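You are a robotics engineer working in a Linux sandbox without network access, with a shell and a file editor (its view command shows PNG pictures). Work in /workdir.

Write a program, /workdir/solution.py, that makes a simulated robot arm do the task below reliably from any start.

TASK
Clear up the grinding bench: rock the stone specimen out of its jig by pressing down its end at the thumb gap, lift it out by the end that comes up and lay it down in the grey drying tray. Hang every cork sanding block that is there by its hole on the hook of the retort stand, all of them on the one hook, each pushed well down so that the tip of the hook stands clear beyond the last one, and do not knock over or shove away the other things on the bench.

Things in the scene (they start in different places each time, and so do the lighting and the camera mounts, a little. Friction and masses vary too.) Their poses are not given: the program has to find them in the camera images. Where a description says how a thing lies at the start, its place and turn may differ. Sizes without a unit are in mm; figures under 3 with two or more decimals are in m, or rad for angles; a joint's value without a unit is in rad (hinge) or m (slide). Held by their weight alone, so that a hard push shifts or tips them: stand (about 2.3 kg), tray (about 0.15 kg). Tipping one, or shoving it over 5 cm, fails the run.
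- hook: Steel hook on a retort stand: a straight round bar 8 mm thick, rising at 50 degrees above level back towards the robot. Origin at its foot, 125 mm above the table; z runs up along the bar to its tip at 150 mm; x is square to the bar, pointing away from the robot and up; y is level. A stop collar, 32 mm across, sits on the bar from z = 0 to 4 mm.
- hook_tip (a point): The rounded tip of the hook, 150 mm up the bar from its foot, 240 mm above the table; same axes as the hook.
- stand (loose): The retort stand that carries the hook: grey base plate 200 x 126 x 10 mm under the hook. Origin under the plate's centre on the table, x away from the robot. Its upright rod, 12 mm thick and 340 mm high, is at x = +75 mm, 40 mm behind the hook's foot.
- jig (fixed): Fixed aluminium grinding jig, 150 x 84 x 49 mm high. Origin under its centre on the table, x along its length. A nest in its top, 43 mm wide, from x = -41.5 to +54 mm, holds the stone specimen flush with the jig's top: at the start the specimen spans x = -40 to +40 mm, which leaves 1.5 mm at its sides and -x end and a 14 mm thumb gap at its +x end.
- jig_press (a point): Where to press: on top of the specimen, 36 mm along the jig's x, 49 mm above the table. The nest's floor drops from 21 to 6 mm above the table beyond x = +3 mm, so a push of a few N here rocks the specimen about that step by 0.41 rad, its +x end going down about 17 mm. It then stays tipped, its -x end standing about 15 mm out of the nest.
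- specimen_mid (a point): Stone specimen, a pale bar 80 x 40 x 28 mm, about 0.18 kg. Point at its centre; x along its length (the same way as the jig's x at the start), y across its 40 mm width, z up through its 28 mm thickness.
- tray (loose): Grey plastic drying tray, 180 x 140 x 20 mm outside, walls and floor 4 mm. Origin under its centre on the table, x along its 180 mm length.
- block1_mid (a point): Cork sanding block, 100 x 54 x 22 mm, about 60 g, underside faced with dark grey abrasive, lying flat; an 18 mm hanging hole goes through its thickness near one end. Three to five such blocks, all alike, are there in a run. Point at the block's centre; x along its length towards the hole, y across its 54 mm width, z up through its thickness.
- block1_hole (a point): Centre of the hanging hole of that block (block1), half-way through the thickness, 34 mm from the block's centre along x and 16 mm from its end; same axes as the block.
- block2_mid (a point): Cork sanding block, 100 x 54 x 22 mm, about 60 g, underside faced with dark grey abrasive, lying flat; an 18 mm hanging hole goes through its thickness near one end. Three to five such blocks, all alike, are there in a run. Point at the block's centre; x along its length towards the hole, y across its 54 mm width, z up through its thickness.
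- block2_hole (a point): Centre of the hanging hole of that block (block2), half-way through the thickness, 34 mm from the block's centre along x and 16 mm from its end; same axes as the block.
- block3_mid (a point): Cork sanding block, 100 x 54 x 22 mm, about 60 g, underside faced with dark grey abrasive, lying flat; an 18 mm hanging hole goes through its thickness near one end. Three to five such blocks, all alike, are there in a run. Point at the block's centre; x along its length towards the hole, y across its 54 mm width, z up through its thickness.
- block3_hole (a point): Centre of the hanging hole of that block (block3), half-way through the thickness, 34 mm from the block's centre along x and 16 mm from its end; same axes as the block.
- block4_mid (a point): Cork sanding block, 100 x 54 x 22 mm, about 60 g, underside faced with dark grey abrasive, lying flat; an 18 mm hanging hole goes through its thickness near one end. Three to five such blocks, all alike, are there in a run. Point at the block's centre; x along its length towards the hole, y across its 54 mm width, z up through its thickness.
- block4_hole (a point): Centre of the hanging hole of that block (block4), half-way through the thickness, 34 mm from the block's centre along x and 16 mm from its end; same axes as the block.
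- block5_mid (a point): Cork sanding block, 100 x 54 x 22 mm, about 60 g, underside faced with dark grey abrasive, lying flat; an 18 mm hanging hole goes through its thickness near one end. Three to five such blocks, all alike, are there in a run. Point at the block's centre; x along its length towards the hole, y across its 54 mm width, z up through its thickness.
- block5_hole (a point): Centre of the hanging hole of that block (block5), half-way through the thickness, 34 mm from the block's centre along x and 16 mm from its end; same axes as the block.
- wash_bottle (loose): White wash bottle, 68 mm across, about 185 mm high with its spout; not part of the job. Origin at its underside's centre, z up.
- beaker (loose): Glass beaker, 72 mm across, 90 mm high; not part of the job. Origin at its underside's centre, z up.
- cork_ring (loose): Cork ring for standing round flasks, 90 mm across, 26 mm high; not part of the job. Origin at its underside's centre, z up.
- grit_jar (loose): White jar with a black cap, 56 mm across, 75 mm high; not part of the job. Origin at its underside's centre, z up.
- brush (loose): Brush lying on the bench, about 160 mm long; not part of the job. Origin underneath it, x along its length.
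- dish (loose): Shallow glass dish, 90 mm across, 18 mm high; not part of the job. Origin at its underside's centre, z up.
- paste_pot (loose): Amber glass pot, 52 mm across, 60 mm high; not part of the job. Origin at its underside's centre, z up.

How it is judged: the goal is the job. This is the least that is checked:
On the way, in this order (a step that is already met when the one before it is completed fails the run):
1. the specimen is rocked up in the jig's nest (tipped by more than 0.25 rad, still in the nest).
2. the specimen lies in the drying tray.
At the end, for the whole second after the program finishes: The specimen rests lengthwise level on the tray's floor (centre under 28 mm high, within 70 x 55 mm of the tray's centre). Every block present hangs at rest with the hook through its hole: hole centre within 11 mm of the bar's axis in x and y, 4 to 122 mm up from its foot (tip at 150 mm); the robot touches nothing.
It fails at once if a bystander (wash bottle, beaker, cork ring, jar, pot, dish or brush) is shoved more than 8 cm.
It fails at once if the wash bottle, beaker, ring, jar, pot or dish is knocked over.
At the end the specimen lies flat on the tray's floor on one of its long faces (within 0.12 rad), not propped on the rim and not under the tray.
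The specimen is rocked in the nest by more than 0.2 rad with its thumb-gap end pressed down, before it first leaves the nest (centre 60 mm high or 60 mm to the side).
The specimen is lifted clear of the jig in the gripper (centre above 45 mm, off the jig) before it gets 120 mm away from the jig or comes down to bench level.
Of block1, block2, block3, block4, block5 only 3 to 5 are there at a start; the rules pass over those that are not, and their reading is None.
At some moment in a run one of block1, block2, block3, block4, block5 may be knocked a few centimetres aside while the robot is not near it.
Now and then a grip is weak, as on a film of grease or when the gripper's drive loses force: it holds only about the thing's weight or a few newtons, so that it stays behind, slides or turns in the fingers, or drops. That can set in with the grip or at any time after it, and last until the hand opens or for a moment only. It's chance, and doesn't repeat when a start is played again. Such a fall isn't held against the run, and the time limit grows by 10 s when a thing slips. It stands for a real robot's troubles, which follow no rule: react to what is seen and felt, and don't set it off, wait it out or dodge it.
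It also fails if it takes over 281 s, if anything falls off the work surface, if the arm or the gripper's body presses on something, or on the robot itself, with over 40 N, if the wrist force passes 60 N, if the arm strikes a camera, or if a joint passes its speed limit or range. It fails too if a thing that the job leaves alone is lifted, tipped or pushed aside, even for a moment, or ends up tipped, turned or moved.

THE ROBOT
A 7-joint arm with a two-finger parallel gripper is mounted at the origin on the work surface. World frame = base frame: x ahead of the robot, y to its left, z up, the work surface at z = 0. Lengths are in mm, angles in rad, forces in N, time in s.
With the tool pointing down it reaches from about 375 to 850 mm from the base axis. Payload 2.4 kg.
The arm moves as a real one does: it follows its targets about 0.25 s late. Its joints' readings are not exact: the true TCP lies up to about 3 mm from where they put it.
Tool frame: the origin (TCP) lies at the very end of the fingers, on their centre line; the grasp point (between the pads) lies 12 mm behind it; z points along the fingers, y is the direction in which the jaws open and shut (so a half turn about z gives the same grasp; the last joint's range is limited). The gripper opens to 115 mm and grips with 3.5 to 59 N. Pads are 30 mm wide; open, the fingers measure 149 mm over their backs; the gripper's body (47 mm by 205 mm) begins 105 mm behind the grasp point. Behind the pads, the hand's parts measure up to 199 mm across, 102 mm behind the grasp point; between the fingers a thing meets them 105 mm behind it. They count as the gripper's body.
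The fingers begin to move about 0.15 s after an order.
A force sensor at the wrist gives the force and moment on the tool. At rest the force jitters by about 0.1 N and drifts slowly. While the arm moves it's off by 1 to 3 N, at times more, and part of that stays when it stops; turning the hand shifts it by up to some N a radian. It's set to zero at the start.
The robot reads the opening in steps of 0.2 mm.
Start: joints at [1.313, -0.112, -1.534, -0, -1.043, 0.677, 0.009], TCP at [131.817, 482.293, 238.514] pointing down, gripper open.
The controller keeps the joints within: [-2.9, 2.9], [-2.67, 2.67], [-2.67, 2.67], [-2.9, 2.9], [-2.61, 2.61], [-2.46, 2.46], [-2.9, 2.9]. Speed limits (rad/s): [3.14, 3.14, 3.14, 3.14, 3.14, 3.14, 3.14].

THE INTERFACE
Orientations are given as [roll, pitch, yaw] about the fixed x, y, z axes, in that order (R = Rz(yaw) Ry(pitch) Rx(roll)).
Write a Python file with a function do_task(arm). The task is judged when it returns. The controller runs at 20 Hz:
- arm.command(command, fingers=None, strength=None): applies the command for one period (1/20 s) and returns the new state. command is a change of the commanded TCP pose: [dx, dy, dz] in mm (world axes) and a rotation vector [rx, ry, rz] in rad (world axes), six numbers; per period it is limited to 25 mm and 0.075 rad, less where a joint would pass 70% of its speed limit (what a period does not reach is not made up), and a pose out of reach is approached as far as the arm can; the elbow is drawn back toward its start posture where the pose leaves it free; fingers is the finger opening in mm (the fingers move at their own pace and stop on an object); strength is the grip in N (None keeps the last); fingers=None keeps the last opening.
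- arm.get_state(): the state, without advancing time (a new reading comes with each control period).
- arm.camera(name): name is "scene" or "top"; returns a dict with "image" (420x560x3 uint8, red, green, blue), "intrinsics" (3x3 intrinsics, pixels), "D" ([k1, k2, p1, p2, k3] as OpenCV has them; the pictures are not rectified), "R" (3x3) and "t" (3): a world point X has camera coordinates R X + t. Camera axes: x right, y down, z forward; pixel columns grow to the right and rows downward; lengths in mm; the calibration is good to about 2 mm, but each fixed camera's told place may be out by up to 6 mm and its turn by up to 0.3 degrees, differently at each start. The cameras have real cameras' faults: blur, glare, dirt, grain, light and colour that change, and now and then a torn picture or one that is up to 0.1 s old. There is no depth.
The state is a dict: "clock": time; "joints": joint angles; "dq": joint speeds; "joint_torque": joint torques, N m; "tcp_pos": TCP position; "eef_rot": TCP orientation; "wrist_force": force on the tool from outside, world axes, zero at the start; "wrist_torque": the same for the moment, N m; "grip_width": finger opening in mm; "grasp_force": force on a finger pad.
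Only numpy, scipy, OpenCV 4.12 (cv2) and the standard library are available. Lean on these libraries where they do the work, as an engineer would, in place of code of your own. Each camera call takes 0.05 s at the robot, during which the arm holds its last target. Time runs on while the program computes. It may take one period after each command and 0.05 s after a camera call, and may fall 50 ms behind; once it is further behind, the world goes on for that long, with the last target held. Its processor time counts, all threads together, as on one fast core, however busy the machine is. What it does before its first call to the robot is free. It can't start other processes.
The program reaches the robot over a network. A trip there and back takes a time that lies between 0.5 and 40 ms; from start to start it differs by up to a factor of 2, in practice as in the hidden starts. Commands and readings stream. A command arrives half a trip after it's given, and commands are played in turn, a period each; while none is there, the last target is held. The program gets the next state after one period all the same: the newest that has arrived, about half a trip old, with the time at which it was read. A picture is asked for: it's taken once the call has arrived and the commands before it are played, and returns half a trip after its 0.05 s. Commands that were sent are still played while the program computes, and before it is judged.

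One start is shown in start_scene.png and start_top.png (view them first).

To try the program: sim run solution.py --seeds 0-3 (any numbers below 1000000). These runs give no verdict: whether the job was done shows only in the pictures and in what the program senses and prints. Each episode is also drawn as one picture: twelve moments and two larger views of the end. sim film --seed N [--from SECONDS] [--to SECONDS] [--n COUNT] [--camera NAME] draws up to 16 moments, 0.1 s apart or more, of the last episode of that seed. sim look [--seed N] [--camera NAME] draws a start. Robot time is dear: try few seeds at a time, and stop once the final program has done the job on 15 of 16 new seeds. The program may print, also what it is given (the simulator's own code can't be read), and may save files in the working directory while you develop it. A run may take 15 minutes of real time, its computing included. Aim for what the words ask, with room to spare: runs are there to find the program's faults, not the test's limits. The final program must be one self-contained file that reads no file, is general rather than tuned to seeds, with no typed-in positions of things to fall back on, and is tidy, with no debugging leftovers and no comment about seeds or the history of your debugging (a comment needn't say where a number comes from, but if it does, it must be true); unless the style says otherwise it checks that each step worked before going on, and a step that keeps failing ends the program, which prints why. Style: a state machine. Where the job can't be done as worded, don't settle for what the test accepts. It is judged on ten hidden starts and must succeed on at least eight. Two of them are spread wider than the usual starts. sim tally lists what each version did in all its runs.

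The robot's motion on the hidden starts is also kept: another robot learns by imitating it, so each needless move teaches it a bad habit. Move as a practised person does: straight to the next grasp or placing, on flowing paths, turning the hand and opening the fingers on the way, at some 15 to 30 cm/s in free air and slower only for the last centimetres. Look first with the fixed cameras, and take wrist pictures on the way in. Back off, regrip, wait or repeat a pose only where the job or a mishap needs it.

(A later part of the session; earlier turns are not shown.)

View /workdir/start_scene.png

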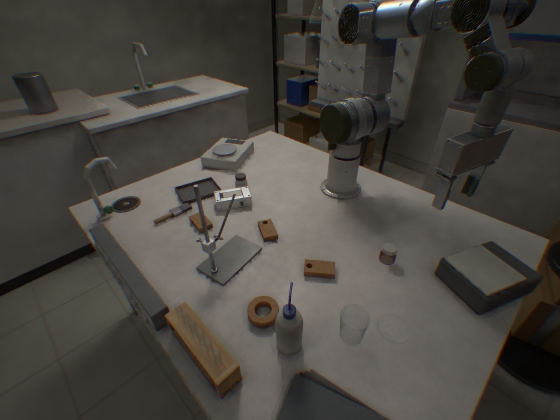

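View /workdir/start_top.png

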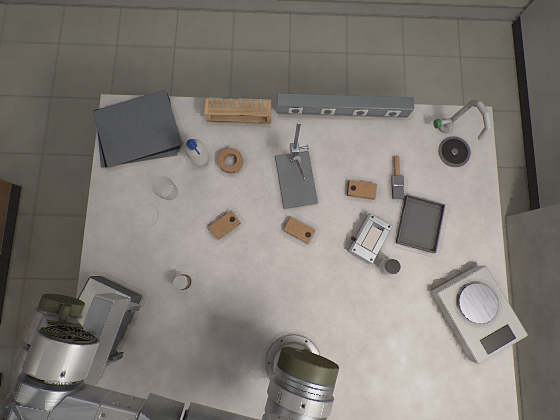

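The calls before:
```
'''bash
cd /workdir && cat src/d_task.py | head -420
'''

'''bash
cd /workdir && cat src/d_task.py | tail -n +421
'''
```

```text


# ---------------------------------------------------------------- what is known of the bench

DROOP = 0.35                # how far a hanging block may tip on the hook
Grasp = namedtuple("Grasp", "cost tool width opening")


def way_in(tool):
    """Waypoints from a safe height down to a grasp."""
    near = tool.moved(UP * 28)
    far = near.moved(-80 * tool.R[:, 2])
    above = far.moved(UP * max(SAFE_HEIGHT + 5 - far.p[2], 5))
    return [(above, FREE_SPEED), (far, 200.0), (near, 200.0), (tool, NEAR_SPEED)]


class Bench:
    """Where the things are, in the cameras' coordinates."""

    def __init__(self, pictures):
        pairs = find_flat_blocks(pictures)
        sightings = [[picture.camera.project(block.frame(BLOCK_HALF * UP)) for picture, (_, block) in zip(pictures, pair)]
                     for pair in pairs if min(match for match, _ in pair) > 0.88]
        calibrate(pictures, sightings)
        taken = [Box(find_jig(pictures[0])[1], JIG_HALF)] + [pair[0][1] for pair in pairs]
        self.stand = calibrate(pictures, sightings, find_stand(pictures, taken))
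        self.tray = self.stand and find_tray(pictures, taken + [Box(self.stand, PLATE_HALF)])
        score, jig = find_jig(pictures[0])
        self.jig = jig if score > 0.12 else None
        self.bottle = find_bottle(pictures[0])
        self.blocks = []
        for pair in pairs:
            clearer = int(pair[1][0] > pair[0][0] + 0.05)
            self.blocks.append(fit_lying(pictures[clearer], pair[clearer][1])[1])
        self.hung = 0
        self.top_look = CORK_UP                # of the last block hung
        self.first_pictures, self.first_blocks = pictures, list(self.blocks)
        self.failed_grasps = []
        self.clutter = None

    def map_clutter(self):
        """Mark whatever else shows on the bench as columns as high as the beaker."""
        known = [Box(frame.moved(UP * half), half) for frame, half in
                 ((self.stand, PLATE_HALF), (self.tray, TRAY_HALF), (self.jig, JIG_HALF))]
        places = find_clutter(self.first_pictures[0], known + self.blocks + self.screens())
        self.clutter = np.array([(x, y, z, 2.0) for x, y in places for z in (20, 54, 88)]).reshape(-1, 4)

    # ------------------------------------------------------------ the hook

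    @property
    def hook(self):
        return self.stand * HOOK_IN_STAND

    def on_hook(self, height, spin=0.0, droop=0.0):
        """The pose of a block whose hole is centred on the bar, that far up it."""
        return self.hook * Frame(UP * height, turn(z=spin) @ turn(y=-droop)) * Frame((-HOLE_X, 0, 0))

    @staticmethod
    def seat(below):
        """How far up the bar a block's hole is when it is pushed down on that many others."""
        return COLLAR_TOP + BLOCK_HALF[2] * (2 * below + 1)

    def rest(self, below):
        """The same once the blocks have been let go and droop."""
        return self.seat(below) + 4

    def hanging(self, hung):
        """Boxes that cover the blocks on the hook, whether they lie square to it or droop."""
        return [Box(frame, BLOCK_HALF + [0, 4, 0]) for k in range(hung)
                for frame in (self.on_hook(self.seat(k)), self.on_hook(self.rest(k), droop=DROOP))]

    # ------------------------------------------------------------ obstacles

    def obstacles(self, hung=None, blocks=None, jig=True):
        """Balls that cover the known things. The tall ones are drawn a little too big."""
        stand, hook = self.stand, self.hook
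        balls = [bar_balls(UP * 0, LINKS[0], 85),                # the arm's own column
                 bar_balls(stand((ROD_X, 0, 0)), stand((ROD_X, 0, ROD_HEIGHT - 4)), 12),
                 bar_balls(stand((ROD_X, 0, 118)), stand((ROD_X, -45, 118)), 28),
                 bar_balls(hook.p, hook(UP * (HOOK_LENGTH - 4)), 9), bar_balls(hook.p, hook.p, 22),
                 grid_balls(stand, PLATE_HALF, 2 * PLATE_HALF[2], 14)]
        rim = self.tray(CORNER_SIGNS[FACE_CORNERS[0]] * (TRAY_HALF - 2) + UP * TRAY_HALF)
        balls += [bar_balls(a, b, 2) for a, b in zip(rim, np.roll(rim, 1, 0))]
        if jig:
            balls += [grid_balls(self.jig, JIG_HALF, JIG_TOP, 14),
                      bar_balls(self.jig((-35, 45, 30)), self.jig((-35, 54, 30)), 7)]
        if self.bottle:
            cap, spout = self.bottle
            balls += [bar_balls(cap - UP * 125, cap - UP * 45, 41), bar_balls(cap, cap + UP * 18, 22),
                      bar_balls(cap + UP * 28, spout, 14)]
        balls += [grid_balls(box.frame, box.half - 10, 0, 22, 18)
                  for box in self.hanging(self.hung if hung is None else hung)]
        balls += [grid_balls(block.frame, BLOCK_HALF, BLOCK_HALF[2], 14)
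                  for block in (self.blocks if blocks is None else blocks)]
        return np.vstack(balls)

    def screens(self):
        """Boxes round the tall things that may hide the bench from a camera."""
        boxes = self.hanging(self.hung) + [
            Box(self.stand * Frame((ROD_X, 0, ROD_HEIGHT / 2)), np.array([6, 6, ROD_HEIGHT / 2])),
            Box(self.stand * Frame((ROD_X - 12, -12, 120)), np.array([32, 32, 16])),
            Box(self.hook * Frame(UP * HOOK_LENGTH / 2), np.array([4, 4, HOOK_LENGTH / 2]))]
        if self.bottle:
            boxes.append(Box(Frame(self.bottle[0] * [1, 1, 0.5]), np.array([30, 30, CAP_HEIGHT / 2])))
        return boxes

    def others(self, block):
        return [other for other in self.blocks if other is not block]

    # ------------------------------------------------------------ grasps and places

    def rate_grasps(self, box, choices, balls):
        """Add the cost of tight room to choices of (cost, tool, width), tried in order of cost."""
        balls, clutter = (each[np.linalg.norm(each[:, :2] - box.frame.p[:2], axis=1) < reach]
                          for each, reach in ((balls, 400), (self.clutter, 200)))
        # The first outlines near a block are mostly shadows; once it has moved they may be anything.
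        wariness = 0.4 if any(box is block for block in self.first_blocks) else 2.5
        grasps = []
        for cost, tool, width in sorted(choices, key=lambda choice: choice[0]):
            if len(grasps) > 3 and cost > min(grasp.cost for grasp in grasps) + 3:
                break
            hand = hand_boxes(tool, width)
            beside, vague = clearance(hand[:2], balls), clearance(hand[:3], clutter)
            slack = min(np.clip(min(beside / 2, max(vague / 2, 6)), 4, 10), (114 - width) / 2)
            passing = [part for frame, _ in way_in(tool)[:3] for part in hand_boxes(frame, width + 2 * slack)]
            room = min(clearance(hand[2:] + passing, balls), beside - slack + 1)
            cost += 1.5 * max(9 - room, 0) + 8 * max(3 - room, 0) + wariness * np.clip(slack + 6 - vague, 0, 16)
            cost += 25 * sum(np.linalg.norm(twist(tool, failed)[:3]) < 9 and abs(tool.R[:, 1] @ failed.R[:, 1]) > 0.9
                             for failed in self.failed_grasps)
            grasps.append(Grasp(cost, tool, width, width + 2 * slack))
        return sorted(grasps, key=lambda grasp: grasp.cost)

    def hanging_grasps(self, block, hung, others):
        """Grasps across a block that lies flat which leave the hook a way past the hand, the best first."""
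        if block.frame.R[2, 2] < np.cos(0.2):
            return []
        bar = bar_balls((HOLE_X, 0, 0), (HOLE_X, 0, HOOK_LENGTH - self.seat(hung)), 6)
        choices = []
        for along, lean, rise in itertools.product((-10, -2, 8, 20, -20, -30, -38),
                                                   (0, 0.1, 0.2, 0.3, 0.4, -0.1, -0.2, -0.3), (0, 7)):
            hold = Frame((along, 0, 5 + rise + 13 * abs(lean) - BLOCK_HALF[2]), turn(y=-lean) @ DOWN)
            if hold.p[2] < 3 and clearance([Box(hold * BODY.frame, BODY.half)], bar) > 6:
                choices.append((0.15 * abs(along + 10) + 30 * abs(lean) + 0.8 * rise, block.frame * hold, 54.0))
        return self.rate_grasps(block, choices, self.obstacles(hung, others))

    def any_grasps(self, box):
        """Grasps on a box that lies any way up, good enough to move it, the best first."""
        choices = []
        R = box.frame.R
        for jaws in np.flatnonzero(np.abs(R[2]) < 0.6):
            down = R[:, jaws] * R[2, jaws] - UP
            down /= np.linalg.norm(down)
            square = np.column_stack([np.cross(R[:, jaws], down), R[:, jaws], down])
            level = np.argmax(np.abs(square[:, 0] @ R))
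            for share, lean in itertools.product((0, 0.4, -0.4, 0.75, -0.75), (0, 0.25, -0.25, 0.5, -0.5, 0.8, -0.8)):
                depth = min(np.abs(down @ R) @ box.half - 5 - 13 * abs(lean), 6)
                p = box.frame.p + R[:, level] * share * box.half[level] + down * depth
                p[2] = max(p[2], 5 + 13 * abs(lean))
                cost = 6 * abs(share) + 12 * abs(lean) + 15 * abs(R[2, jaws]) + 0.04 * box.half[jaws]
                if box.half[jaws] == BLOCK_HALF[2]:
                    cost += 15                 # a block held by its faces cannot be tipped over
                choices.append((cost, Frame(p, square @ turn(y=lean)), 2 * box.half[jaws]))
        return self.rate_grasps(box, choices, self.obstacles(blocks=self.others(box)))

    def way_up(self, tool, width, load, others):
        """Waypoints from a grasp to a safe height: back up, or sideways first if something hangs above."""
        def room(waypoints, balls):
            frames = [pose_frame(v) for v in make_path(tool, waypoints).poses[7::2]]
            return clearance([box for frame in frames for box in hand_boxes(frame, width, load)], balls)

        balls = self.obstacles(blocks=others)
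        overhead = balls[balls[:, 2] > JIG_TOP + 5]
        straight = [(tool.moved(UP * 10), 2 * NEAR_SPEED)] + [(frame, FREE_SPEED) for frame, _ in way_in(tool)[-2::-1]]
        if room(straight, overhead) > 0:
            return straight
        ways = [straight]
        for heading, far in itertools.product(np.arange(8) * np.pi / 4, (60, 110)):
            aside = tool.moved([far * np.cos(heading), far * np.sin(heading), 24])
            ways.append([(tool.moved(UP * 14), NEAR_SPEED), (aside, 100.0), (way_in(aside)[0][0], FREE_SPEED)])
        everything = np.vstack([balls, self.clutter])
        return max(ways, key=lambda way: min(room(way, overhead), 8) + min(room(way, everything), 0))

    def sort_blocks(self, tool):
        """Blocks that a filling hook would shut in come first; those hemmed in by others, last."""
        last = len(self.blocks) - 1

        def rank(block):
            now = self.hanging_grasps(block, 0, self.others(block))[0].cost
            later = self.hanging_grasps(block, last, [])[0].cost
            return now - later + 0.005 * np.linalg.norm(block.frame.p - tool.p)

        self.blocks.sort(key=rank)

    def free_spot(self, near):
        """A place with room all round it for a block and for the hand."""
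        balls = np.vstack([self.obstacles(), self.clutter])
        needed = balls[:, 3] + np.where(balls[:, 2] > 100, 150, 90)

        def cost(spot):
            lack = (needed - np.linalg.norm(balls[:, :2] - spot, axis=1)).max()
            return 20 * max(lack, 0) + np.linalg.norm(spot - near[:2]) + 2 * max(400 - np.hypot(*spot), 0)

        return min((radius * np.array([np.cos(heading), np.sin(heading)])
                    for radius in range(340, 660, 30) for heading in np.arange(-0.9, 0.91, 0.075)), key=cost)

    def laying_pose(self, load, places, start):
        """The tool pose that lays a held box, as flat as the hand can tip it, at the best of some frames."""
        normals = [load.frame.R[:, k] for k in range(3) if abs(load.frame.R[1, k]) < 0.7 and load.half[k] <= 20]
        lean = min((-np.arctan(n[0] / (n[2] + 1e-9)) for n in normals), key=abs, default=0.0)
        if abs(lean) > 0.85:
            lean = 0.75 * np.sign(lean)            # far enough for it to fall the rest of the way
        balls, options = self.obstacles(), []
        for cost, place in places:
            R = place.R @ turn(y=lean) @ DOWN
            low = np.abs((R @ load.frame.R)[2]) @ load.half
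            tool = Frame(place.p + UP * low - R @ load.frame.p, R)
            room = min(clearance(hand_boxes(tool.moved(UP * up), 2 * np.abs(load.frame.R[1]) @ load.half + 16), balls)
                       for up in (0, 50, 100))
            turning = np.linalg.norm((pose_vector(tool) - pose_vector(start))[3:])
            options.append((cost + 2 * max(12 - room, 0) + 3 * turning, tool))
        options.sort(key=lambda option: option[0])
        return next((tool for _, tool in options if reachable(tool) and reachable(tool.moved(UP * 100))), None)


class Offset:
    """Estimates the arm's coordinates less the cameras' from where held blocks are seen to be.

    The unknowns are the offset in x and y, and in height both at the hook and on the bench.
    """

    def __init__(self):
        self.rows = [np.diag([1 / 4, 1 / 4, 1 / 2, 1 / 2])]
        self.values = [np.zeros(4)]

    def add(self, used, lying, held, seen):
        """A block picked at pose lying, with the offset used, should be at held and is seen at seen.

        The jaws centre it across, but along its length an error of the offset moves it in the hand.
        """
        row = np.column_stack([np.eye(3) - np.outer(held.R[:, 0], lying.R[:, 0]), -held.R[:, 2]])
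        miss = held((HOLE_X, 0, 0)) - seen((HOLE_X, 0, 0))
        self.rows.append(row / 1.2)
        self.values.append((miss + row[:, :3] @ used) / 1.2)
        rows, values = np.vstack(self.rows), np.concatenate(self.values)
        estimate = least_squares(lambda v: rows @ v - values, np.zeros(4), loss="soft_l1").x
        print('   est', estimate.round(1), ((rows @ estimate - values)[-3:] * 1.2).round(1))  #DBG
        return np.append(estimate[:2], 0.0)


class Eyes:
    """Looks that keep the knowledge of the bench up to date."""

    def __init__(self, robot, bench):
        self.robot, self.bench = robot, bench

    def hidden(self, but=None):
        """For each camera, the pixels in which a block on the bench may be hidden or mistaken."""
        boxes = self.robot.boxes() + self.bench.screens() + self.bench.others(but)
        masks = {camera: silhouette(camera, boxes, 1) for camera in self.robot.cameras.values()}
        if but is not None and but.frame.p[2] < JIG_TOP:
            jig = Box(self.bench.jig.moved(UP * JIG_HALF), JIG_HALF)
            for camera, mask in masks.items():
                if np.linalg.norm((jig.frame.p - camera.centre)[:2]) < np.linalg.norm((but.frame.p - camera.centre)[:2]):
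                    mask |= silhouette(camera, [jig])
        return masks

    def has_moved(self, block, take):
        """Whether a block has left its place, by the camera that sees most of it; take gives a picture."""
        hidden = self.hidden(block)
        shares = {camera: 1 - mask[silhouette(camera, [block])].mean() for camera, mask in hidden.items()}
        camera = max(shares, key=shares.get)
        if shares[camera] < 0.3 or block.look is not CORK_UP:
            print('   blind', np.round(list(shares.values()), 2))  #DBG
            return False

        def in_place(picture):
            if Patch(picture, block, hidden[camera]).match(block.frame) > 0.75:
                return True
            score, best = slide_drawing(camera, picture.cork * ~hidden[camera], CORK_UP.cork, block, [0], 25)
            return score > 0.6 and np.linalg.norm(best.frame.p - block.frame.p) < 7

        return not any(in_place(take(camera.name)) for _ in range(2))       # twice, in case one is torn

    def spot_near(self, place, pictures, but=None):
        """A block lying cork side up near a place, other than those known; None if none shows clearly."""
        hidden = self.hidden(but)
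        found = [spot_block(picture, place, 130, hidden[picture.camera]) for picture in pictures]
        print('   near', [(round(m, 2), (b.frame.p - place).round(), round(1 - hidden[p.camera][silhouette(p.camera, [b])].mean(), 2)) for (m, b), p in zip(found, pictures)])  #DBG
        clear = [block for picture, (match, block) in zip(pictures, found)
                 if match > 0.9 and hidden[picture.camera][silhouette(picture.camera, [block])].mean() < 0.25]
        return clear[0] if clear else None

    def follow_blocks(self, pictures):
        """Note the new place of any block that has been knocked aside."""
        by_name = {picture.camera.name: picture for picture in pictures}
        for index, block in enumerate(self.bench.blocks):
            if self.has_moved(block, by_name.get):
                self.bench.blocks[index] = self.spot_near(block.frame.p, pictures, block) or block

    def follow_stand(self, pictures, load=None):
        """Fit the stand anew from what is visible of it, since pushing on the hook makes it creep."""
        robot, bench = self.robot, self.bench
        boxes = hand_boxes(robot.tool, robot.width, load) + bench.hanging(bench.hung)
        edges = []
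        for picture in pictures:
            hidden = silhouette(picture.camera, boxes, 2)
            edges += [edge for edge in stand_edges(picture, bench.stand, 3.0)
                      if not hidden[tuple(np.rint(edge.seen[::-1]).astype(int))]]
        if len(edges) >= 12:
            print('   stand', len(edges), bench.stand.inverse()(fit_edges(edges, bench.stand).p).round(1))  #DBG
            bench.stand = fit_edges(edges, bench.stand)

    def see_load(self, pictures, load):
        """The held block's pose as the cameras see it, its turn in the fingers, and the match in each."""
        tool, behind = self.robot.tool, self.bench.hanging(self.bench.hung) + self.bench.blocks

        def pose(v):
            return (tool * Frame(R=turn(y=v[3])) * load.frame).moved(v[:3])

        v = np.zeros(4)
        for _ in range(5):
            patches = []
            for picture in pictures:
                camera = picture.camera
                hand = silhouette(camera, hand_boxes(tool, self.robot.width)[:3])
                cork = silhouette(camera, behind, 1) & ~silhouette(camera, [Box(pose(v), BLOCK_HALF - 3)])
                patches.append(Patch(picture, load._replace(frame=pose(v)), hand | cork))
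            change = fit_box(patches, lambda change: pose(v + change), (5, 5, 5, 0.05), rounds=6)
            v = v + change
            if np.linalg.norm(change * [1, 1, 1, 50]) < 2:
                break
        matches = [patch.match(pose(v)) for patch in patches]
        print('   load', v.round(2), np.round(matches, 2))  #DBG
        FITS.append((len(SHOTS), pose(v).p, pose(v).R, 0))  #DBG
        return pose(v), v[3], matches

    def see_stack(self, pictures):
        """How far up the bar the hole of the topmost block is; None if no block shows there."""
        bench, arm = self.bench, self.robot.boxes()

        def pose(v):
            return bench.on_hook(*v[:3]).moved(v[3] * bench.hook.R[:, 0])

        def patches(v, look):
            top = Box(pose(v), BLOCK_HALF, look)
            below = [Box(pose(v - [drop, v[1], 0, 0]), BLOCK_HALF + [0, 6, 0]) for drop in np.arange(23, v[0], 23)]
            return [Patch(picture, top, silhouette(picture.camera, arm) | (
                silhouette(picture.camera, below, 1) & ~silhouette(picture.camera, [top]))) for picture in pictures]

        def match(guess):
            return np.mean([patch.match(pose(guess[0])) for patch in patches(*guess)])

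        def refined(v, look):
            return v + fit_box(patches(v, look), lambda change: pose(v + change), (5, 0.15, 0.08, 2), 6), look

        guesses = [(np.array([height, spin, DROOP / 2, -3.0]), bench.top_look)
                   for height in np.arange(18.0, HOOK_LENGTH, 9) for spin in (-0.2, 0.0, 0.2)]
        best = max((refined(*refined(*guess)) for guess in sorted(guesses, key=match)[-2:]), key=match)
        print('   stack', best[0].round(2).tolist(), np.round([p.match(pose(best[0])) for p in patches(*best)], 2), bench.rest(bench.hung - 1))  #DBG
        return best[0][0] if match(best) > 0.55 else None

    def changes(self, pictures):
        bench = self.bench
        return [Change(picture, first, bench.first_blocks) for picture, first in zip(pictures, bench.first_pictures)]

    def see_specimen(self, picture):
        """The specimen, resting on the bench, the tray's floor or the jig; None if it does not show."""
        bench, camera = self.bench, picture.camera
        change = self.changes([picture])[0]
        nest = silhouette(camera, [Box(bench.jig * Frame((6, 0, JIG_TOP)), np.array([48, 21, 0]))])
        change.shade[nest] = picture.shade[nest] - 0.6          # against the dark of the empty nest
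        hidden = silhouette(camera, self.robot.boxes() + bench.screens(), 2)
        score, box = find_fallen_specimen(change, hidden)
        print('   specimen', round(score, 2), box.frame.p, box.half)  #DBG
        if score < 0.22:
            return None
        pixel = camera.project(box.frame(UP * box.half))
        for under, frame, half in ((JIG_TOP, bench.jig, JIG_HALF), (TRAY_FLOOR, bench.tray, TRAY_HALF), (0, None, None)):
            top = camera.on_plane(pixel, under + 2 * box.half[2])
            if frame is None or np.all(np.abs(frame.inverse()(top)[:2]) < half[:2]):
                return box._replace(frame=Frame(top - UP * box.half, box.frame.R))


# ---------------------------------------------------------------- the job

class Failure(Exception):
    """The job cannot go on."""


BLOCK_GRIP, SPECIMEN_GRIP = 45.0, 50.0
LAYING_GRIP = 20.0                            # lets a load slide before it can press too hard
ABOVE_TIP = HOOK_LENGTH + BLOCK_HALF[2]       # a block's hole, up the bar, when the block meets the tip
HIGHEST_REST = 117.0                          # the tip should stand clear beyond the last block
TIPPED = 0.41                                 # the specimen's angle once it is rocked up,
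STEP = np.array([3.0, 0.0, 21.0])             # about this edge of the nest's floor
PRESS_SHIFTS = ((0, 0), (-3, 4), (-3, -4), (-6, 8), (-6, -8))
THREAD_SHIFTS = ((0, 0), (0, 0), (4, 0), (-4, 0), (0, 4), (0, -4))


class Job:
    """A state machine: each state is a method that does one step, checks it and returns the next."""

    def __init__(self, arm):
        self.robot = Robot(arm)
        self.home = self.robot.aim
        self.bench = self.eyes = None
        self.offset = Offset()
        self.way_out = []             # waypoints that lead clear of where the hand is; they open the next move
        self.grasp = None             # the last grasp made
        self.load = None              # the held box, posed in the tool's frame
        self.picked = None            # the held block as it lay, until it has been seen in the hand
        self.spin = 0.0               # the turn about the bar with which it is to be hung
        self.lost_at = None           # where the missing block is to be looked for
        self.specimen = None          # the specimen, if it has come to lie outside the nest
        self.specimen_done = False
        self.misses = self.blocked = 0
        self.jig_height = JIG_TOP     # of the jig's top, as the fingers felt it
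        self.poor_view = False        # a held block has been hard to see once already
        self.mishaps = {}             # how often each has come up since the last step forward
```

```text
    def run(self):
        state = self.survey
        while state:
            print(f"{self.robot.state['clock']:6.1f} s  {state.__name__}")
            state = state()

    def mishap(self, what, then, limit=4):
        self.mishaps[what] = self.mishaps.get(what, 0) + 1
        if self.mishaps[what] > limit:
            raise Failure(f"{what}, {self.mishaps[what]} times")
        print(f"          {what}")
        return then

    def next_step(self):
        self.mishaps.clear()
        if self.bench.blocks:
            return self.pick_block
        return self.check_hook if self.specimen_done else self.rock_specimen

    # ------------------------------------------------------------ moves that the states share

    def route(self, arrive, balls, opening=0.0):
        """The path from here, by the way out, to the end of the waypoints arrive."""
        way_out, self.way_out = self.way_out, []
        return plan_route(self.robot.aim, way_out, arrive, max(opening, self.robot.width), self.load, balls)

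    def rise(self):
        """Make straight up the way out."""
        tool = self.robot.aim
        self.way_out = [(tool.moved(UP * 10), 2 * NEAR_SPEED),
                        (tool.moved(UP * max(SAFE_HEIGHT - tool.p[2], 25)), FREE_SPEED)]

    def look_from_here(self):
        if self.way_out:
            self.robot.move(self.way_out)
        self.way_out = []
        self.robot.settle()
        return self.robot.pictures(3)

    def look_from_aside(self):
        """Take the arm out of both cameras' way, to where it stood for the first pictures."""
        while np.linalg.norm(self.robot.aim.p - self.home.p) > 10:
            if self.robot.follow(self.route([(self.home, FREE_SPEED)], self.bench.obstacles())):
                self.mishap("the hand bumped into something", None)
                self.rise()
        return self.look_from_here()

    def take(self, box, grasp, strength, has_moved=lambda: False):
        """Go to a grasp, opening the fingers on the way, and close them. None, or what went wrong."""
        robot = self.robot
        clear_of_last = len(self.way_out) and 8
        path = self.route(way_in(grasp.tool), self.bench.obstacles(), grasp.opening)

        def watch(step):
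            if step == clear_of_last:
                robot.fingers = grasp.opening
            return step == int(path.marks[-3]) and has_moved() and "moved"

        fault = robot.follow(path, lambda step: step > path.marks[-2] + 4 and robot.jolt[2] > 6, watch)
        if fault == "moved":
            return fault
        if not fault:
            robot.grip(strength)
            if robot.holds(grasp.width):
                self.grasp, self.load = grasp, box._replace(frame=robot.tool.inverse() * box.frame)
                self.way_out = self.bench.way_up(robot.aim, grasp.width, self.load, self.bench.others(box))
                return None
            robot.release(grasp.opening)
        self.bench.failed_grasps.append(grasp.tool)
        self.rise()
        return fault or "empty"

    def carry(self, arrive, balls, touch=lambda path, step: False, linger=0):
        """Carry the load along. Returns None, or why it stopped: "touch", "bump", "lost" or "weak".

        A grip that is felt to give way before the load has left its place is taken afresh.
        """
        robot, start, way_out, strength = self.robot, self.robot.aim, self.way_out, self.robot.strength
        path = self.route(arrive, balls)
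        on_support = np.linalg.norm(start.p - self.grasp.tool.p) < 8

        def watch(step):
            if not robot.holds(self.grasp.width):
                return "lost"
            if on_support and np.linalg.norm(robot.aim.p - start.p) < 22 and robot.state["grasp_force"] < 0.8 * strength:
                return "weak"

        outcome = robot.follow(path, lambda step: touch(path, step), watch, linger)
        if outcome == "weak":
            robot.fingers = self.grasp.opening
            robot.step(start)
            robot.release(self.grasp.opening)
            robot.settle()
            robot.grip(strength)
            self.way_out = way_out
        return outcome

    def lay(self, tool, doubt):
        """Lower the load to a pose until it is felt to rest; it may hang up to doubt mm lower than thought."""
        def touch(path, step):
            if step == int(path.marks[-4]):
                self.robot.strength = LAYING_GRIP
            return step > path.marks[-3] + 6 and self.robot.jolt[2] > 3.5

        return self.carry([(tool.moved(UP * 100), FREE_SPEED), (tool.moved(UP * doubt), 130.0),
                           (tool.moved(UP * 7), NEAR_SPEED), (tool.moved(UP * -7), TOUCH_SPEED)],
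                          self.bench.obstacles(jig=self.specimen is not None or self.load.look is not None),
                          touch, linger=6)

    def let_go(self):
        self.robot.release(min(self.grasp.width + 16, 114))
        self.load = None
        self.rise()

    def reachable_grasps(self, grasps):
        for grasp in grasps:
            for tool in (grasp.tool, grasp.tool * HALF_TURN):
                if reachable(tool) and reachable(way_in(tool)[0][0]):
                    yield grasp._replace(tool=tool)

    # ------------------------------------------------------------ states: the blocks

    def survey(self):
        bench = self.bench = Bench(self.robot.pictures(3))
        missing = [name for name in ("stand", "tray", "jig", "blocks") if not getattr(bench, name)]
        if missing:
            return self.mishap(f"the {missing[0]} cannot be found", self.survey)
        print(f"          {len(bench.blocks)} blocks")
        self.eyes = Eyes(self.robot, bench)
        bench.map_clutter()
        bench.sort_blocks(self.robot.tool)
        return self.pick_block

    def hanging_spin(self, hold):
        """The least turn about the bar with which the arm can hang a block held so; None if there is none."""
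        bench = self.bench
        for spin in (0.0, 0.15, -0.15, 0.3, -0.3, 0.45, -0.45):
            if all(reachable(bench.on_hook(height, spin) * hold.inverse())
                   for height in (ABOVE_TIP + 22, bench.seat(bench.hung))):
                return spin

    def choose_grasp(self, block):
        """The grasp for a block, and the spin to hang it with; that is None if it must be moved first."""
        bench = self.bench
        direct = None
        for grasp in self.reachable_grasps(bench.hanging_grasps(block, bench.hung, bench.others(block))[:12]):
            spin = self.hanging_spin(grasp.tool.inverse() * block.frame)
            if spin is not None:
                direct = (grasp, spin)
                break
        if direct and direct[0].cost < 25:
            return direct
        grasp = next(self.reachable_grasps(bench.any_grasps(block)), None)
        return (grasp, None) if grasp and (not direct or grasp.cost + 15 < direct[0].cost) else direct or (None, None)

    def pick_block(self):
        robot, bench = self.robot, self.bench
        for block in bench.blocks:
            grasp, self.spin = self.choose_grasp(block)
            if grasp: print('   grasp', block.frame.p.round(), round(block.frame.yaw, 2), round(grasp.cost, 1), (block.frame.inverse() * grasp.tool).p.round(), pose_vector(grasp.tool)[3:].round(2), round(grasp.opening), self.spin)  #DBG
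            if grasp and grasp.cost < 70:
                break
        else:
            raise Failure("there is no room for the hand at the blocks that are left")
        fault = self.take(block, grasp, BLOCK_GRIP, lambda: self.eyes.has_moved(block, robot.picture))
        bench.blocks = bench.others(block)
        if fault:
            self.lost_at = block.frame.p
            if fault == "moved":
                return self.mishap("a block has moved", self.find_block)
            return self.mishap("a grasp failed", self.find_fallen_block)
        self.picked, self.misses = block, 0
        return self.set_block_down if self.spin is None else self.carry_to_hook

    def block_lost(self):
        self.lost_at, self.load = self.robot.tool.p * [1, 1, 0], None
        self.robot.fingers = 74.0
        fell = self.robot.tool.p[2] > 45
        if self.robot.aim.p[2] < SAFE_HEIGHT - 20:
            self.rise()
        return self.mishap("a block slipped out of the fingers", self.find_fallen_block if fell else self.find_block)

    def hanging_tool(self, height):
        shift = self.bench.hook.R[:, :2] @ THREAD_SHIFTS[self.misses % len(THREAD_SHIFTS)]
        return (self.bench.on_hook(height, self.spin) * self.load.frame.inverse()).moved(shift)

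    def carry_to_hook(self):
        outcome = self.carry([(self.hanging_tool(ABOVE_TIP + 45), FREE_SPEED), (self.hanging_tool(ABOVE_TIP + 22), 120.0)],
                             self.bench.obstacles())
        if outcome == "lost":
            return self.block_lost()
        if outcome == "weak":
            return self.mishap("the grip gave way", self.carry_to_hook, 8)
        if outcome:
            self.rise()
            return self.mishap("the hand bumped into something", self.set_block_down)
        return self.sight_block

    def sight_block(self):
        """With the block just off the tip, see how it lies in the hand and where the hook is now."""
        robot, bench, eyes = self.robot, self.bench, self.eyes
        robot.settle()
        if not robot.holds(self.grasp.width):
            return self.block_lost()
        for count in (1, 3):
            pictures = robot.pictures(count)
            seen, turned, matches = eyes.see_load(pictures, self.load)
            if min(matches) > 0.6:
                break
        if max(matches) < 0.7 or (min(matches) < 0.5 and not self.poor_view):
            self.poor_view = True
            return self.mishap("a block is hard to see", self.set_block_down)
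        if bench.hung or self.misses:
            eyes.follow_stand(pictures, self.load)
        eyes.follow_blocks(pictures)
        slid = np.linalg.norm(seen.p - robot.tool(self.load.frame.p))
        if self.picked and self.picked.look is CORK_UP and abs(turned) < 0.07 and slid < 12 and min(matches) > 0.6:
            robot.offset = self.offset.add(robot.offset, self.picked.frame, robot.tool * self.load.frame, seen)
        self.picked = None
        self.load = self.load._replace(frame=robot.tool.inverse() * seen)
        if abs(turned) > 0.1 or slid > 14:
            bar = bar_balls(*self.load.frame([(HOLE_X, 0, 0), (HOLE_X, 0, HOOK_LENGTH - bench.seat(bench.hung))]), 6)
            self.spin = self.hanging_spin(self.load.frame)
            usable = abs(turned) < 0.3 and self.spin is not None and clearance([BODY], bar) > 3
            return self.mishap("a block has turned in the fingers", self.carry_to_hook if usable else self.set_block_down)
        return self.thread_block

    def thread_block(self):
        """Slide the block down the bar until it is felt to rest on the others, and let it go."""
        robot, bench = self.robot, self.bench
        seat, axis, unloaded = bench.seat(bench.hung), bench.hook.R[:, 2], robot.force

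        def height():
            return (bench.hook.inverse() * robot.tool * self.load.frame)((HOLE_X, 0, 0))[2]

        def slipped(_):
            return not robot.holds(self.grasp.width) and "lost"

        path = make_path(robot.aim, [(self.hanging_tool(stop), speed) for stop, speed in (
            (ABOVE_TIP + 6, 60.0), (ABOVE_TIP - 8, 25.0), (seat + 14, 115.0), (seat + 4, 40.0), (seat - 6, 11.0))])
        outcome = robot.follow(path, lambda step: robot.jolt @ axis > (
            7 if path.marks[1] + 4 < step < path.marks[2] + 6 else 3), slipped, linger=6)
        if outcome in ("touch", "bump") and height() > ABOVE_TIP - 14:
            self.misses += 1
            robot.move([(self.hanging_tool(ABOVE_TIP + 22), 80.0)])
            return self.mishap("the hole missed the hook", self.set_block_down if self.misses == 2 else self.sight_block, 8)
        if outcome in ("touch", "bump") and height() > seat + 6:
            outcome = robot.move([(self.hanging_tool(seat - 4), 14.0)], linger=6, watch=slipped, touch=lambda step:
                                 step > 8 and (robot.force - unloaded) @ axis > (10 if height() > seat + 5 else 4))
        reached = height()
        print('   seat', outcome, round(reached - seat, 1))  #DBG
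        robot.release(74.0)
        bench.top_look, self.load = self.load.look, None
        self.way_out = [(robot.aim.moved(axis * max(55.0, ABOVE_TIP - 20 - reached)), 200.0)]
        if outcome == "touch" and abs(reached - seat) < 7:
            bench.hung += 1
            return self.next_step()
        self.way_out = [(robot.aim.moved(axis * (ABOVE_TIP + 25 - reached)), 200.0)]
        return self.mishap("a block was not felt to seat", self.see_block_hang, 6)

    def see_block_hang(self):
        """See from beyond the tip whether the block just let go is on the hook."""
        bench = self.bench
        height = self.eyes.see_stack(self.look_from_here())
        if height and abs(height - bench.rest(bench.hung)) < 9:
            bench.hung += 1
            return self.next_step()
        self.lost_at = bench.hook(UP * HOOK_LENGTH)
        return self.find_fallen_block

    def set_block_down(self):
        """Lay a block that cannot be hung as it is held on a free part of the bench."""
        robot, bench = self.robot, self.bench
        spot = bench.free_spot(robot.tool.p)
        places = [(0.0, Frame.level(*spot, yaw)) for yaw in np.arange(8) * np.pi / 4]
        tool = bench.laying_pose(self.load, places, robot.aim)
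        if tool is None:
            raise Failure("there is nowhere to lay a block down")
        outcome = self.lay(tool, doubt=20 if self.picked and self.spin is None else 65)
        if outcome == "lost":
            return self.block_lost()
        if outcome == "weak":
            return self.mishap("the grip gave way", self.set_block_down, 8)
        self.let_go()
        self.lost_at = np.append(spot, 0)
        return self.mishap("a block has been laid down for a new grasp", self.find_block, 6)

    def find_block(self):
        """Look for the missing block from where the hand is."""
        block = self.eyes.spot_near(self.lost_at, self.look_from_here())
        if block is None:
            return self.find_fallen_block
        self.bench.blocks.insert(0, block)
        return self.pick_block

    def find_fallen_block(self):
        """Look for the missing block with the arm out of the way: on the bench any way up, or on the hook."""
        bench, eyes = self.bench, self.eyes
        bench.hung += 1                         # for all that is known, it may be there
        pictures = self.look_from_aside()
        eyes.follow_stand(pictures)
        eyes.follow_blocks(pictures)
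        match, block = find_fallen_block(eyes.changes(pictures), eyes.hidden(), self.lost_at * [1, 1, 0])
        print('   fallen', round(match, 2), block.frame.p.round(), block.frame.R[2].round(2), block.look is CORK_UP)  #DBG
        height = eyes.see_stack(pictures) if match < 0.8 else None
        if height and height > bench.rest(bench.hung - 1) - 11:
            return self.push_blocks_down if height > bench.rest(bench.hung - 1) + 9 else self.next_step()
        bench.hung -= 1
        if match < 0.45:
            return self.mishap("a block cannot be found", self.find_fallen_block, 2)
        bench.blocks.insert(0, block)
        return self.pick_block

    def push_blocks_down(self):
        """Push the topmost block down with a finger on either side of the bar."""
        robot, bench = self.robot, self.bench
        axis, face = bench.hook.R[:, 2], max(bench.seat(bench.hung - 1) + BLOCK_HALF[2], 48)

        def fingers_at(height):
            return bench.hook * Frame((-6, 0, height), DOWN)

        path = self.route([(fingers_at(HOOK_LENGTH + 50), FREE_SPEED), (fingers_at(HOOK_LENGTH + 18), 100.0),
                           (fingers_at(face + 8), 30.0), (fingers_at(face - 3), 11.0)], bench.obstacles())

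        def close(step):
            if step > 12:
                robot.fingers = 22.0

        robot.follow(path, lambda step: step > path.marks[-3] and robot.jolt @ axis > 6, close, linger=5)
        self.way_out = [(fingers_at(HOOK_LENGTH + 35), 150.0)]
        return self.mishap("the blocks had to be pushed down", self.check_hook if self.specimen_done else self.next_step(), 3)

    # ------------------------------------------------------------ states: the specimen

    def rock_specimen(self):
        """Press with the outer edge of the closed fingertips, along the arc that the specimen's end makes."""
        robot, bench = self.robot, self.bench
        jig = bench.jig * Frame((*PRESS_SHIFTS[self.blocked % len(PRESS_SHIFTS)], 0))
        balls = bench.obstacles(jig=False)

        def edge_at(x, z):
            return jig * Frame((x, 0, z), turn(y=lean) @ DOWN) * Frame((15, 0, 0)) * flip

        flip = Frame() if jig.R[:, 0] @ jig.p > 0 else HALF_TURN        # the less turn of the wrist
        for lean in (0.42, 0.34, 0.26, 0.18, 0.1, 0.0):
            if all(reachable(tool) and clearance(hand_boxes(tool, 0), balls) > 8
                   for tool in (edge_at(41, 35), edge_at(33, SAFE_HEIGHT))):
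                break
        else:
            raise Failure("there is no room for the hand at the jig")
        clear_of_last = make_path(robot.aim, self.way_out).marks[-1] + 5 if self.way_out else 0
        path = self.route([(edge_at(33, SAFE_HEIGHT), FREE_SPEED), (edge_at(32, JIG_TOP + 11), 160.0),
                           (edge_at(33, JIG_TOP), 22.0), (edge_at(40, 37), 22.0), (edge_at(42, 28), 13.0)],
                          bench.obstacles())

        def close(step):
            if step >= clear_of_last:
                robot.fingers = 0.0

        outcome = robot.follow(path, lambda step: step > path.marks[-4] + 5 and robot.jolt[2] > 4, close, linger=5)
        edges = bench.jig.inverse()(robot.tool([(-15, 0, 0), (15, 0, 0)]))
        above_rocked = ((edges - STEP) @ turn(y=TIPPED)[:, 2] - 2 * SPECIMEN_HALF[2]).min() / np.cos(TIPPED)
        print('   press', lean, outcome, edges.round(1).tolist(), round(above_rocked, 1))  #DBG
        if outcome and abs(above_rocked) < 5:
            self.blocked, self.jig_height = 0, JIG_TOP + np.clip(above_rocked, -2.5, 2.5)
            self.way_out = [(robot.aim.moved(UP * 32), 120.0)]
            return self.lift_specimen
        self.rise()
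        if outcome and above_rocked > 0 and self.blocked < 3 + ("the specimen slipped" not in self.mishaps):
            self.blocked += 1
            return self.mishap("the fingers missed the nest", self.rock_specimen, 8)
        self.blocked = 0
        return self.mishap("the specimen was not felt to rock", self.find_specimen, 3)

    def lift_specimen(self):
        """Grip the raised end across its width, the fingertips just over the jig."""
        robot, bench = self.robot, self.bench
        flip = Frame() if robot.aim.R[:, 1] @ bench.jig.R[:, 1] > 0 else HALF_TURN

        def over_end(height):
            return bench.jig * Frame((-14, 0, self.jig_height + height), DOWN) * flip

        opens_at = 7 if robot.aim.p[2] < JIG_TOP else 0
        path = make_path(robot.aim, self.way_out + [(over_end(32), 150.0), (over_end(9), 80.0), (over_end(1.5), 20.0)])

        def open_fingers(step):
            if step == opens_at:
                robot.fingers = 62.0

        robot.follow(path, lambda step: step > path.marks[-3] + 4 and robot.jolt[2] > 4, open_fingers, linger=2)
        if robot.tool.p[2] < JIG_TOP + 8:
            robot.grip(SPECIMEN_GRIP)
            across = bench.jig.R[:, 1]
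            if abs(robot.jolt @ across) > 4:                 # give way to the nest, which holds the specimen sideways
                robot.step(robot.aim.moved(across * (across @ (robot.tool.p - robot.aim.p))))
        print('   grip', round(robot.width, 1), robot.jolt.round(1), (bench.jig.inverse() * robot.tool).p.round(1))  #DBG
        if not robot.holds(2 * SPECIMEN_HALF[1]):
            self.rise()
            return self.mishap("the specimen's end was not gripped", self.rock_specimen)
        tipped = bench.jig * Frame(STEP, turn(y=TIPPED)) * Frame((-STEP[0], 0, SPECIMEN_HALF[2]))
        self.load = Box(robot.tool.inverse() * tipped.moved(UP * (self.jig_height - JIG_TOP)), SPECIMEN_HALF)
        tool = robot.aim
        self.grasp, self.specimen = Grasp(0.0, tool, 2 * SPECIMEN_HALF[1], 56.0), None
        self.way_out = [(tool.moved(UP * 20), NEAR_SPEED), (tool.moved(UP * 50), 100.0), (tool.moved(UP * 95), FREE_SPEED)]
        return self.lay_specimen

    def lay_specimen(self):
        robot, bench = self.robot, self.bench
        places = [(0.1 * np.hypot(x, y), bench.tray * Frame.level(x, y, yaw, TRAY_FLOOR))
                  for x, y, yaw in itertools.product((0, -25, 25), (0, -12, 12), np.arange(4) * np.pi / 2)]
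        tool = bench.laying_pose(self.load, places, robot.aim)
        if tool is None:
            raise Failure("there is no room for the hand at the tray")
        outcome = self.lay(tool, doubt=18)
        print('   lay', outcome, (robot.tool.p - tool.p).round(1), round(robot.width, 1))  #DBG
        if outcome == "weak":
            return self.mishap("the grip gave way", self.lay_specimen, 8)
        if outcome == "lost" and self.specimen is None and np.linalg.norm(robot.tool.p - self.grasp.tool.p) < 30:
            self.load = None
            self.way_out = [(robot.aim.moved(UP * 15), 100.0)]
            robot.release(62.0)
            return self.mishap("the specimen slipped back into the nest", self.lift_specimen)
        level = np.abs((tool * self.load.frame).R[2, np.argmax(self.load.half)]) < 0.1
        felt_flat = outcome == "touch" and level and np.linalg.norm(robot.tool.p - tool.p) < 6
        self.let_go()
        if felt_flat and self.specimen is None:
            self.specimen_done = True
            return self.check_hook
        return self.mishap("the specimen slipped" if outcome == "lost" else "the specimen needs a look", self.find_specimen)

    def find_specimen(self):
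        bench = self.bench
        pictures = self.look_from_aside()
        agree, tray = fit_outline(pictures, tray_edges, bench.tray)
        bench.tray = tray if agree >= 14 else bench.tray
        box = self.eyes.see_specimen(pictures[0])
        if box is None:
            return self.mishap("the specimen does not show outside the nest", self.rock_specimen, 2)
        in_jig = bench.jig.inverse() * box.frame
        if np.all(np.abs(in_jig.p[:2]) < [22, 11]) and abs(in_jig.R[1, 0]) < 0.15:
            return self.rock_specimen
        corners = (bench.tray.inverse() * box.frame)(CORNER_SIGNS * box.half)
        if box.half[0] == SPECIMEN_HALF[0] and np.all(np.abs(corners[:, :2]) < TRAY_HALF[:2] - 6):
            self.specimen_done = True
            return self.check_hook
        self.specimen = box
        return self.pick_specimen

    def pick_specimen(self):
        grasp = next(self.reachable_grasps(self.bench.any_grasps(self.specimen)), None)
        if grasp: print('   grasp', round(grasp.cost, 1), grasp.width, (self.specimen.frame.inverse() * grasp.tool).p.round(), pose_vector(grasp.tool)[3:].round(2))  #DBG
        if grasp is None or grasp.cost > 120:
            raise Failure("there is no room for the hand where the specimen fell")
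        if self.take(self.specimen, grasp, SPECIMEN_GRIP):
            return self.mishap("a grasp failed", self.find_specimen)
        return self.lay_specimen

    # ------------------------------------------------------------ states: the end

    def check_hook(self):
        """Lift the hand clear and see that the blocks are all on the hook, and well down."""
        bench, eyes = self.bench, self.eyes
        pictures = self.look_from_here()
        eyes.follow_stand(pictures)
        height, expected = eyes.see_stack(pictures), bench.rest(bench.hung - 1)
        if height is None or not expected - 13 < height < HIGHEST_REST:
            height = eyes.see_stack(self.look_from_aside())
        if height is None:
            raise Failure("all was felt to go well, but the blocks cannot be made out on the hook")
        if height < expected - 13:
            bench.hung -= 1
            self.lost_at = bench.hook(UP * HOOK_LENGTH)
            return self.mishap("a block is missing from the hook", self.find_fallen_block, 2)
        if height > HIGHEST_REST:
            return self.push_blocks_down
        print(f"Done: {bench.hung} blocks hang on the hook, the last {height:.0f} mm up; the specimen is in the tray.")
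        return None


LOG, SHOTS, FITS = [], [], []  #DBG
def do_task(arm):
    job = Job(arm)
    try:
        if 'INJECT' in globals(): INJECT(job)  #DBG
        job.run()
    except Failure as failure:
        print(f"Stopped: {failure}.")
    finally:  #DBG
        import pickle, os  #DBG
        b = job.bench  #DBG
        name = 'runs/r%d_%d.pkl' % tuple(np.abs(job.robot.cameras['top'].told_centre[:2] * 10)); print(name)  #DBG
        pickle.dump(dict(log=LOG, shots=[s if i<2 or i>len(SHOTS)-24 else (s[0],[],s[2]) for i,s in enumerate(SHOTS)], fits=FITS, hung=b.hung, cams=[(c.P, c.centre) for c in job.robot.cameras.values()], fr={k: (getattr(b, k).p, getattr(b, k).R) for k in ('stand', 'jig', 'tray')}), open(name, 'wb'))  #DBG
```

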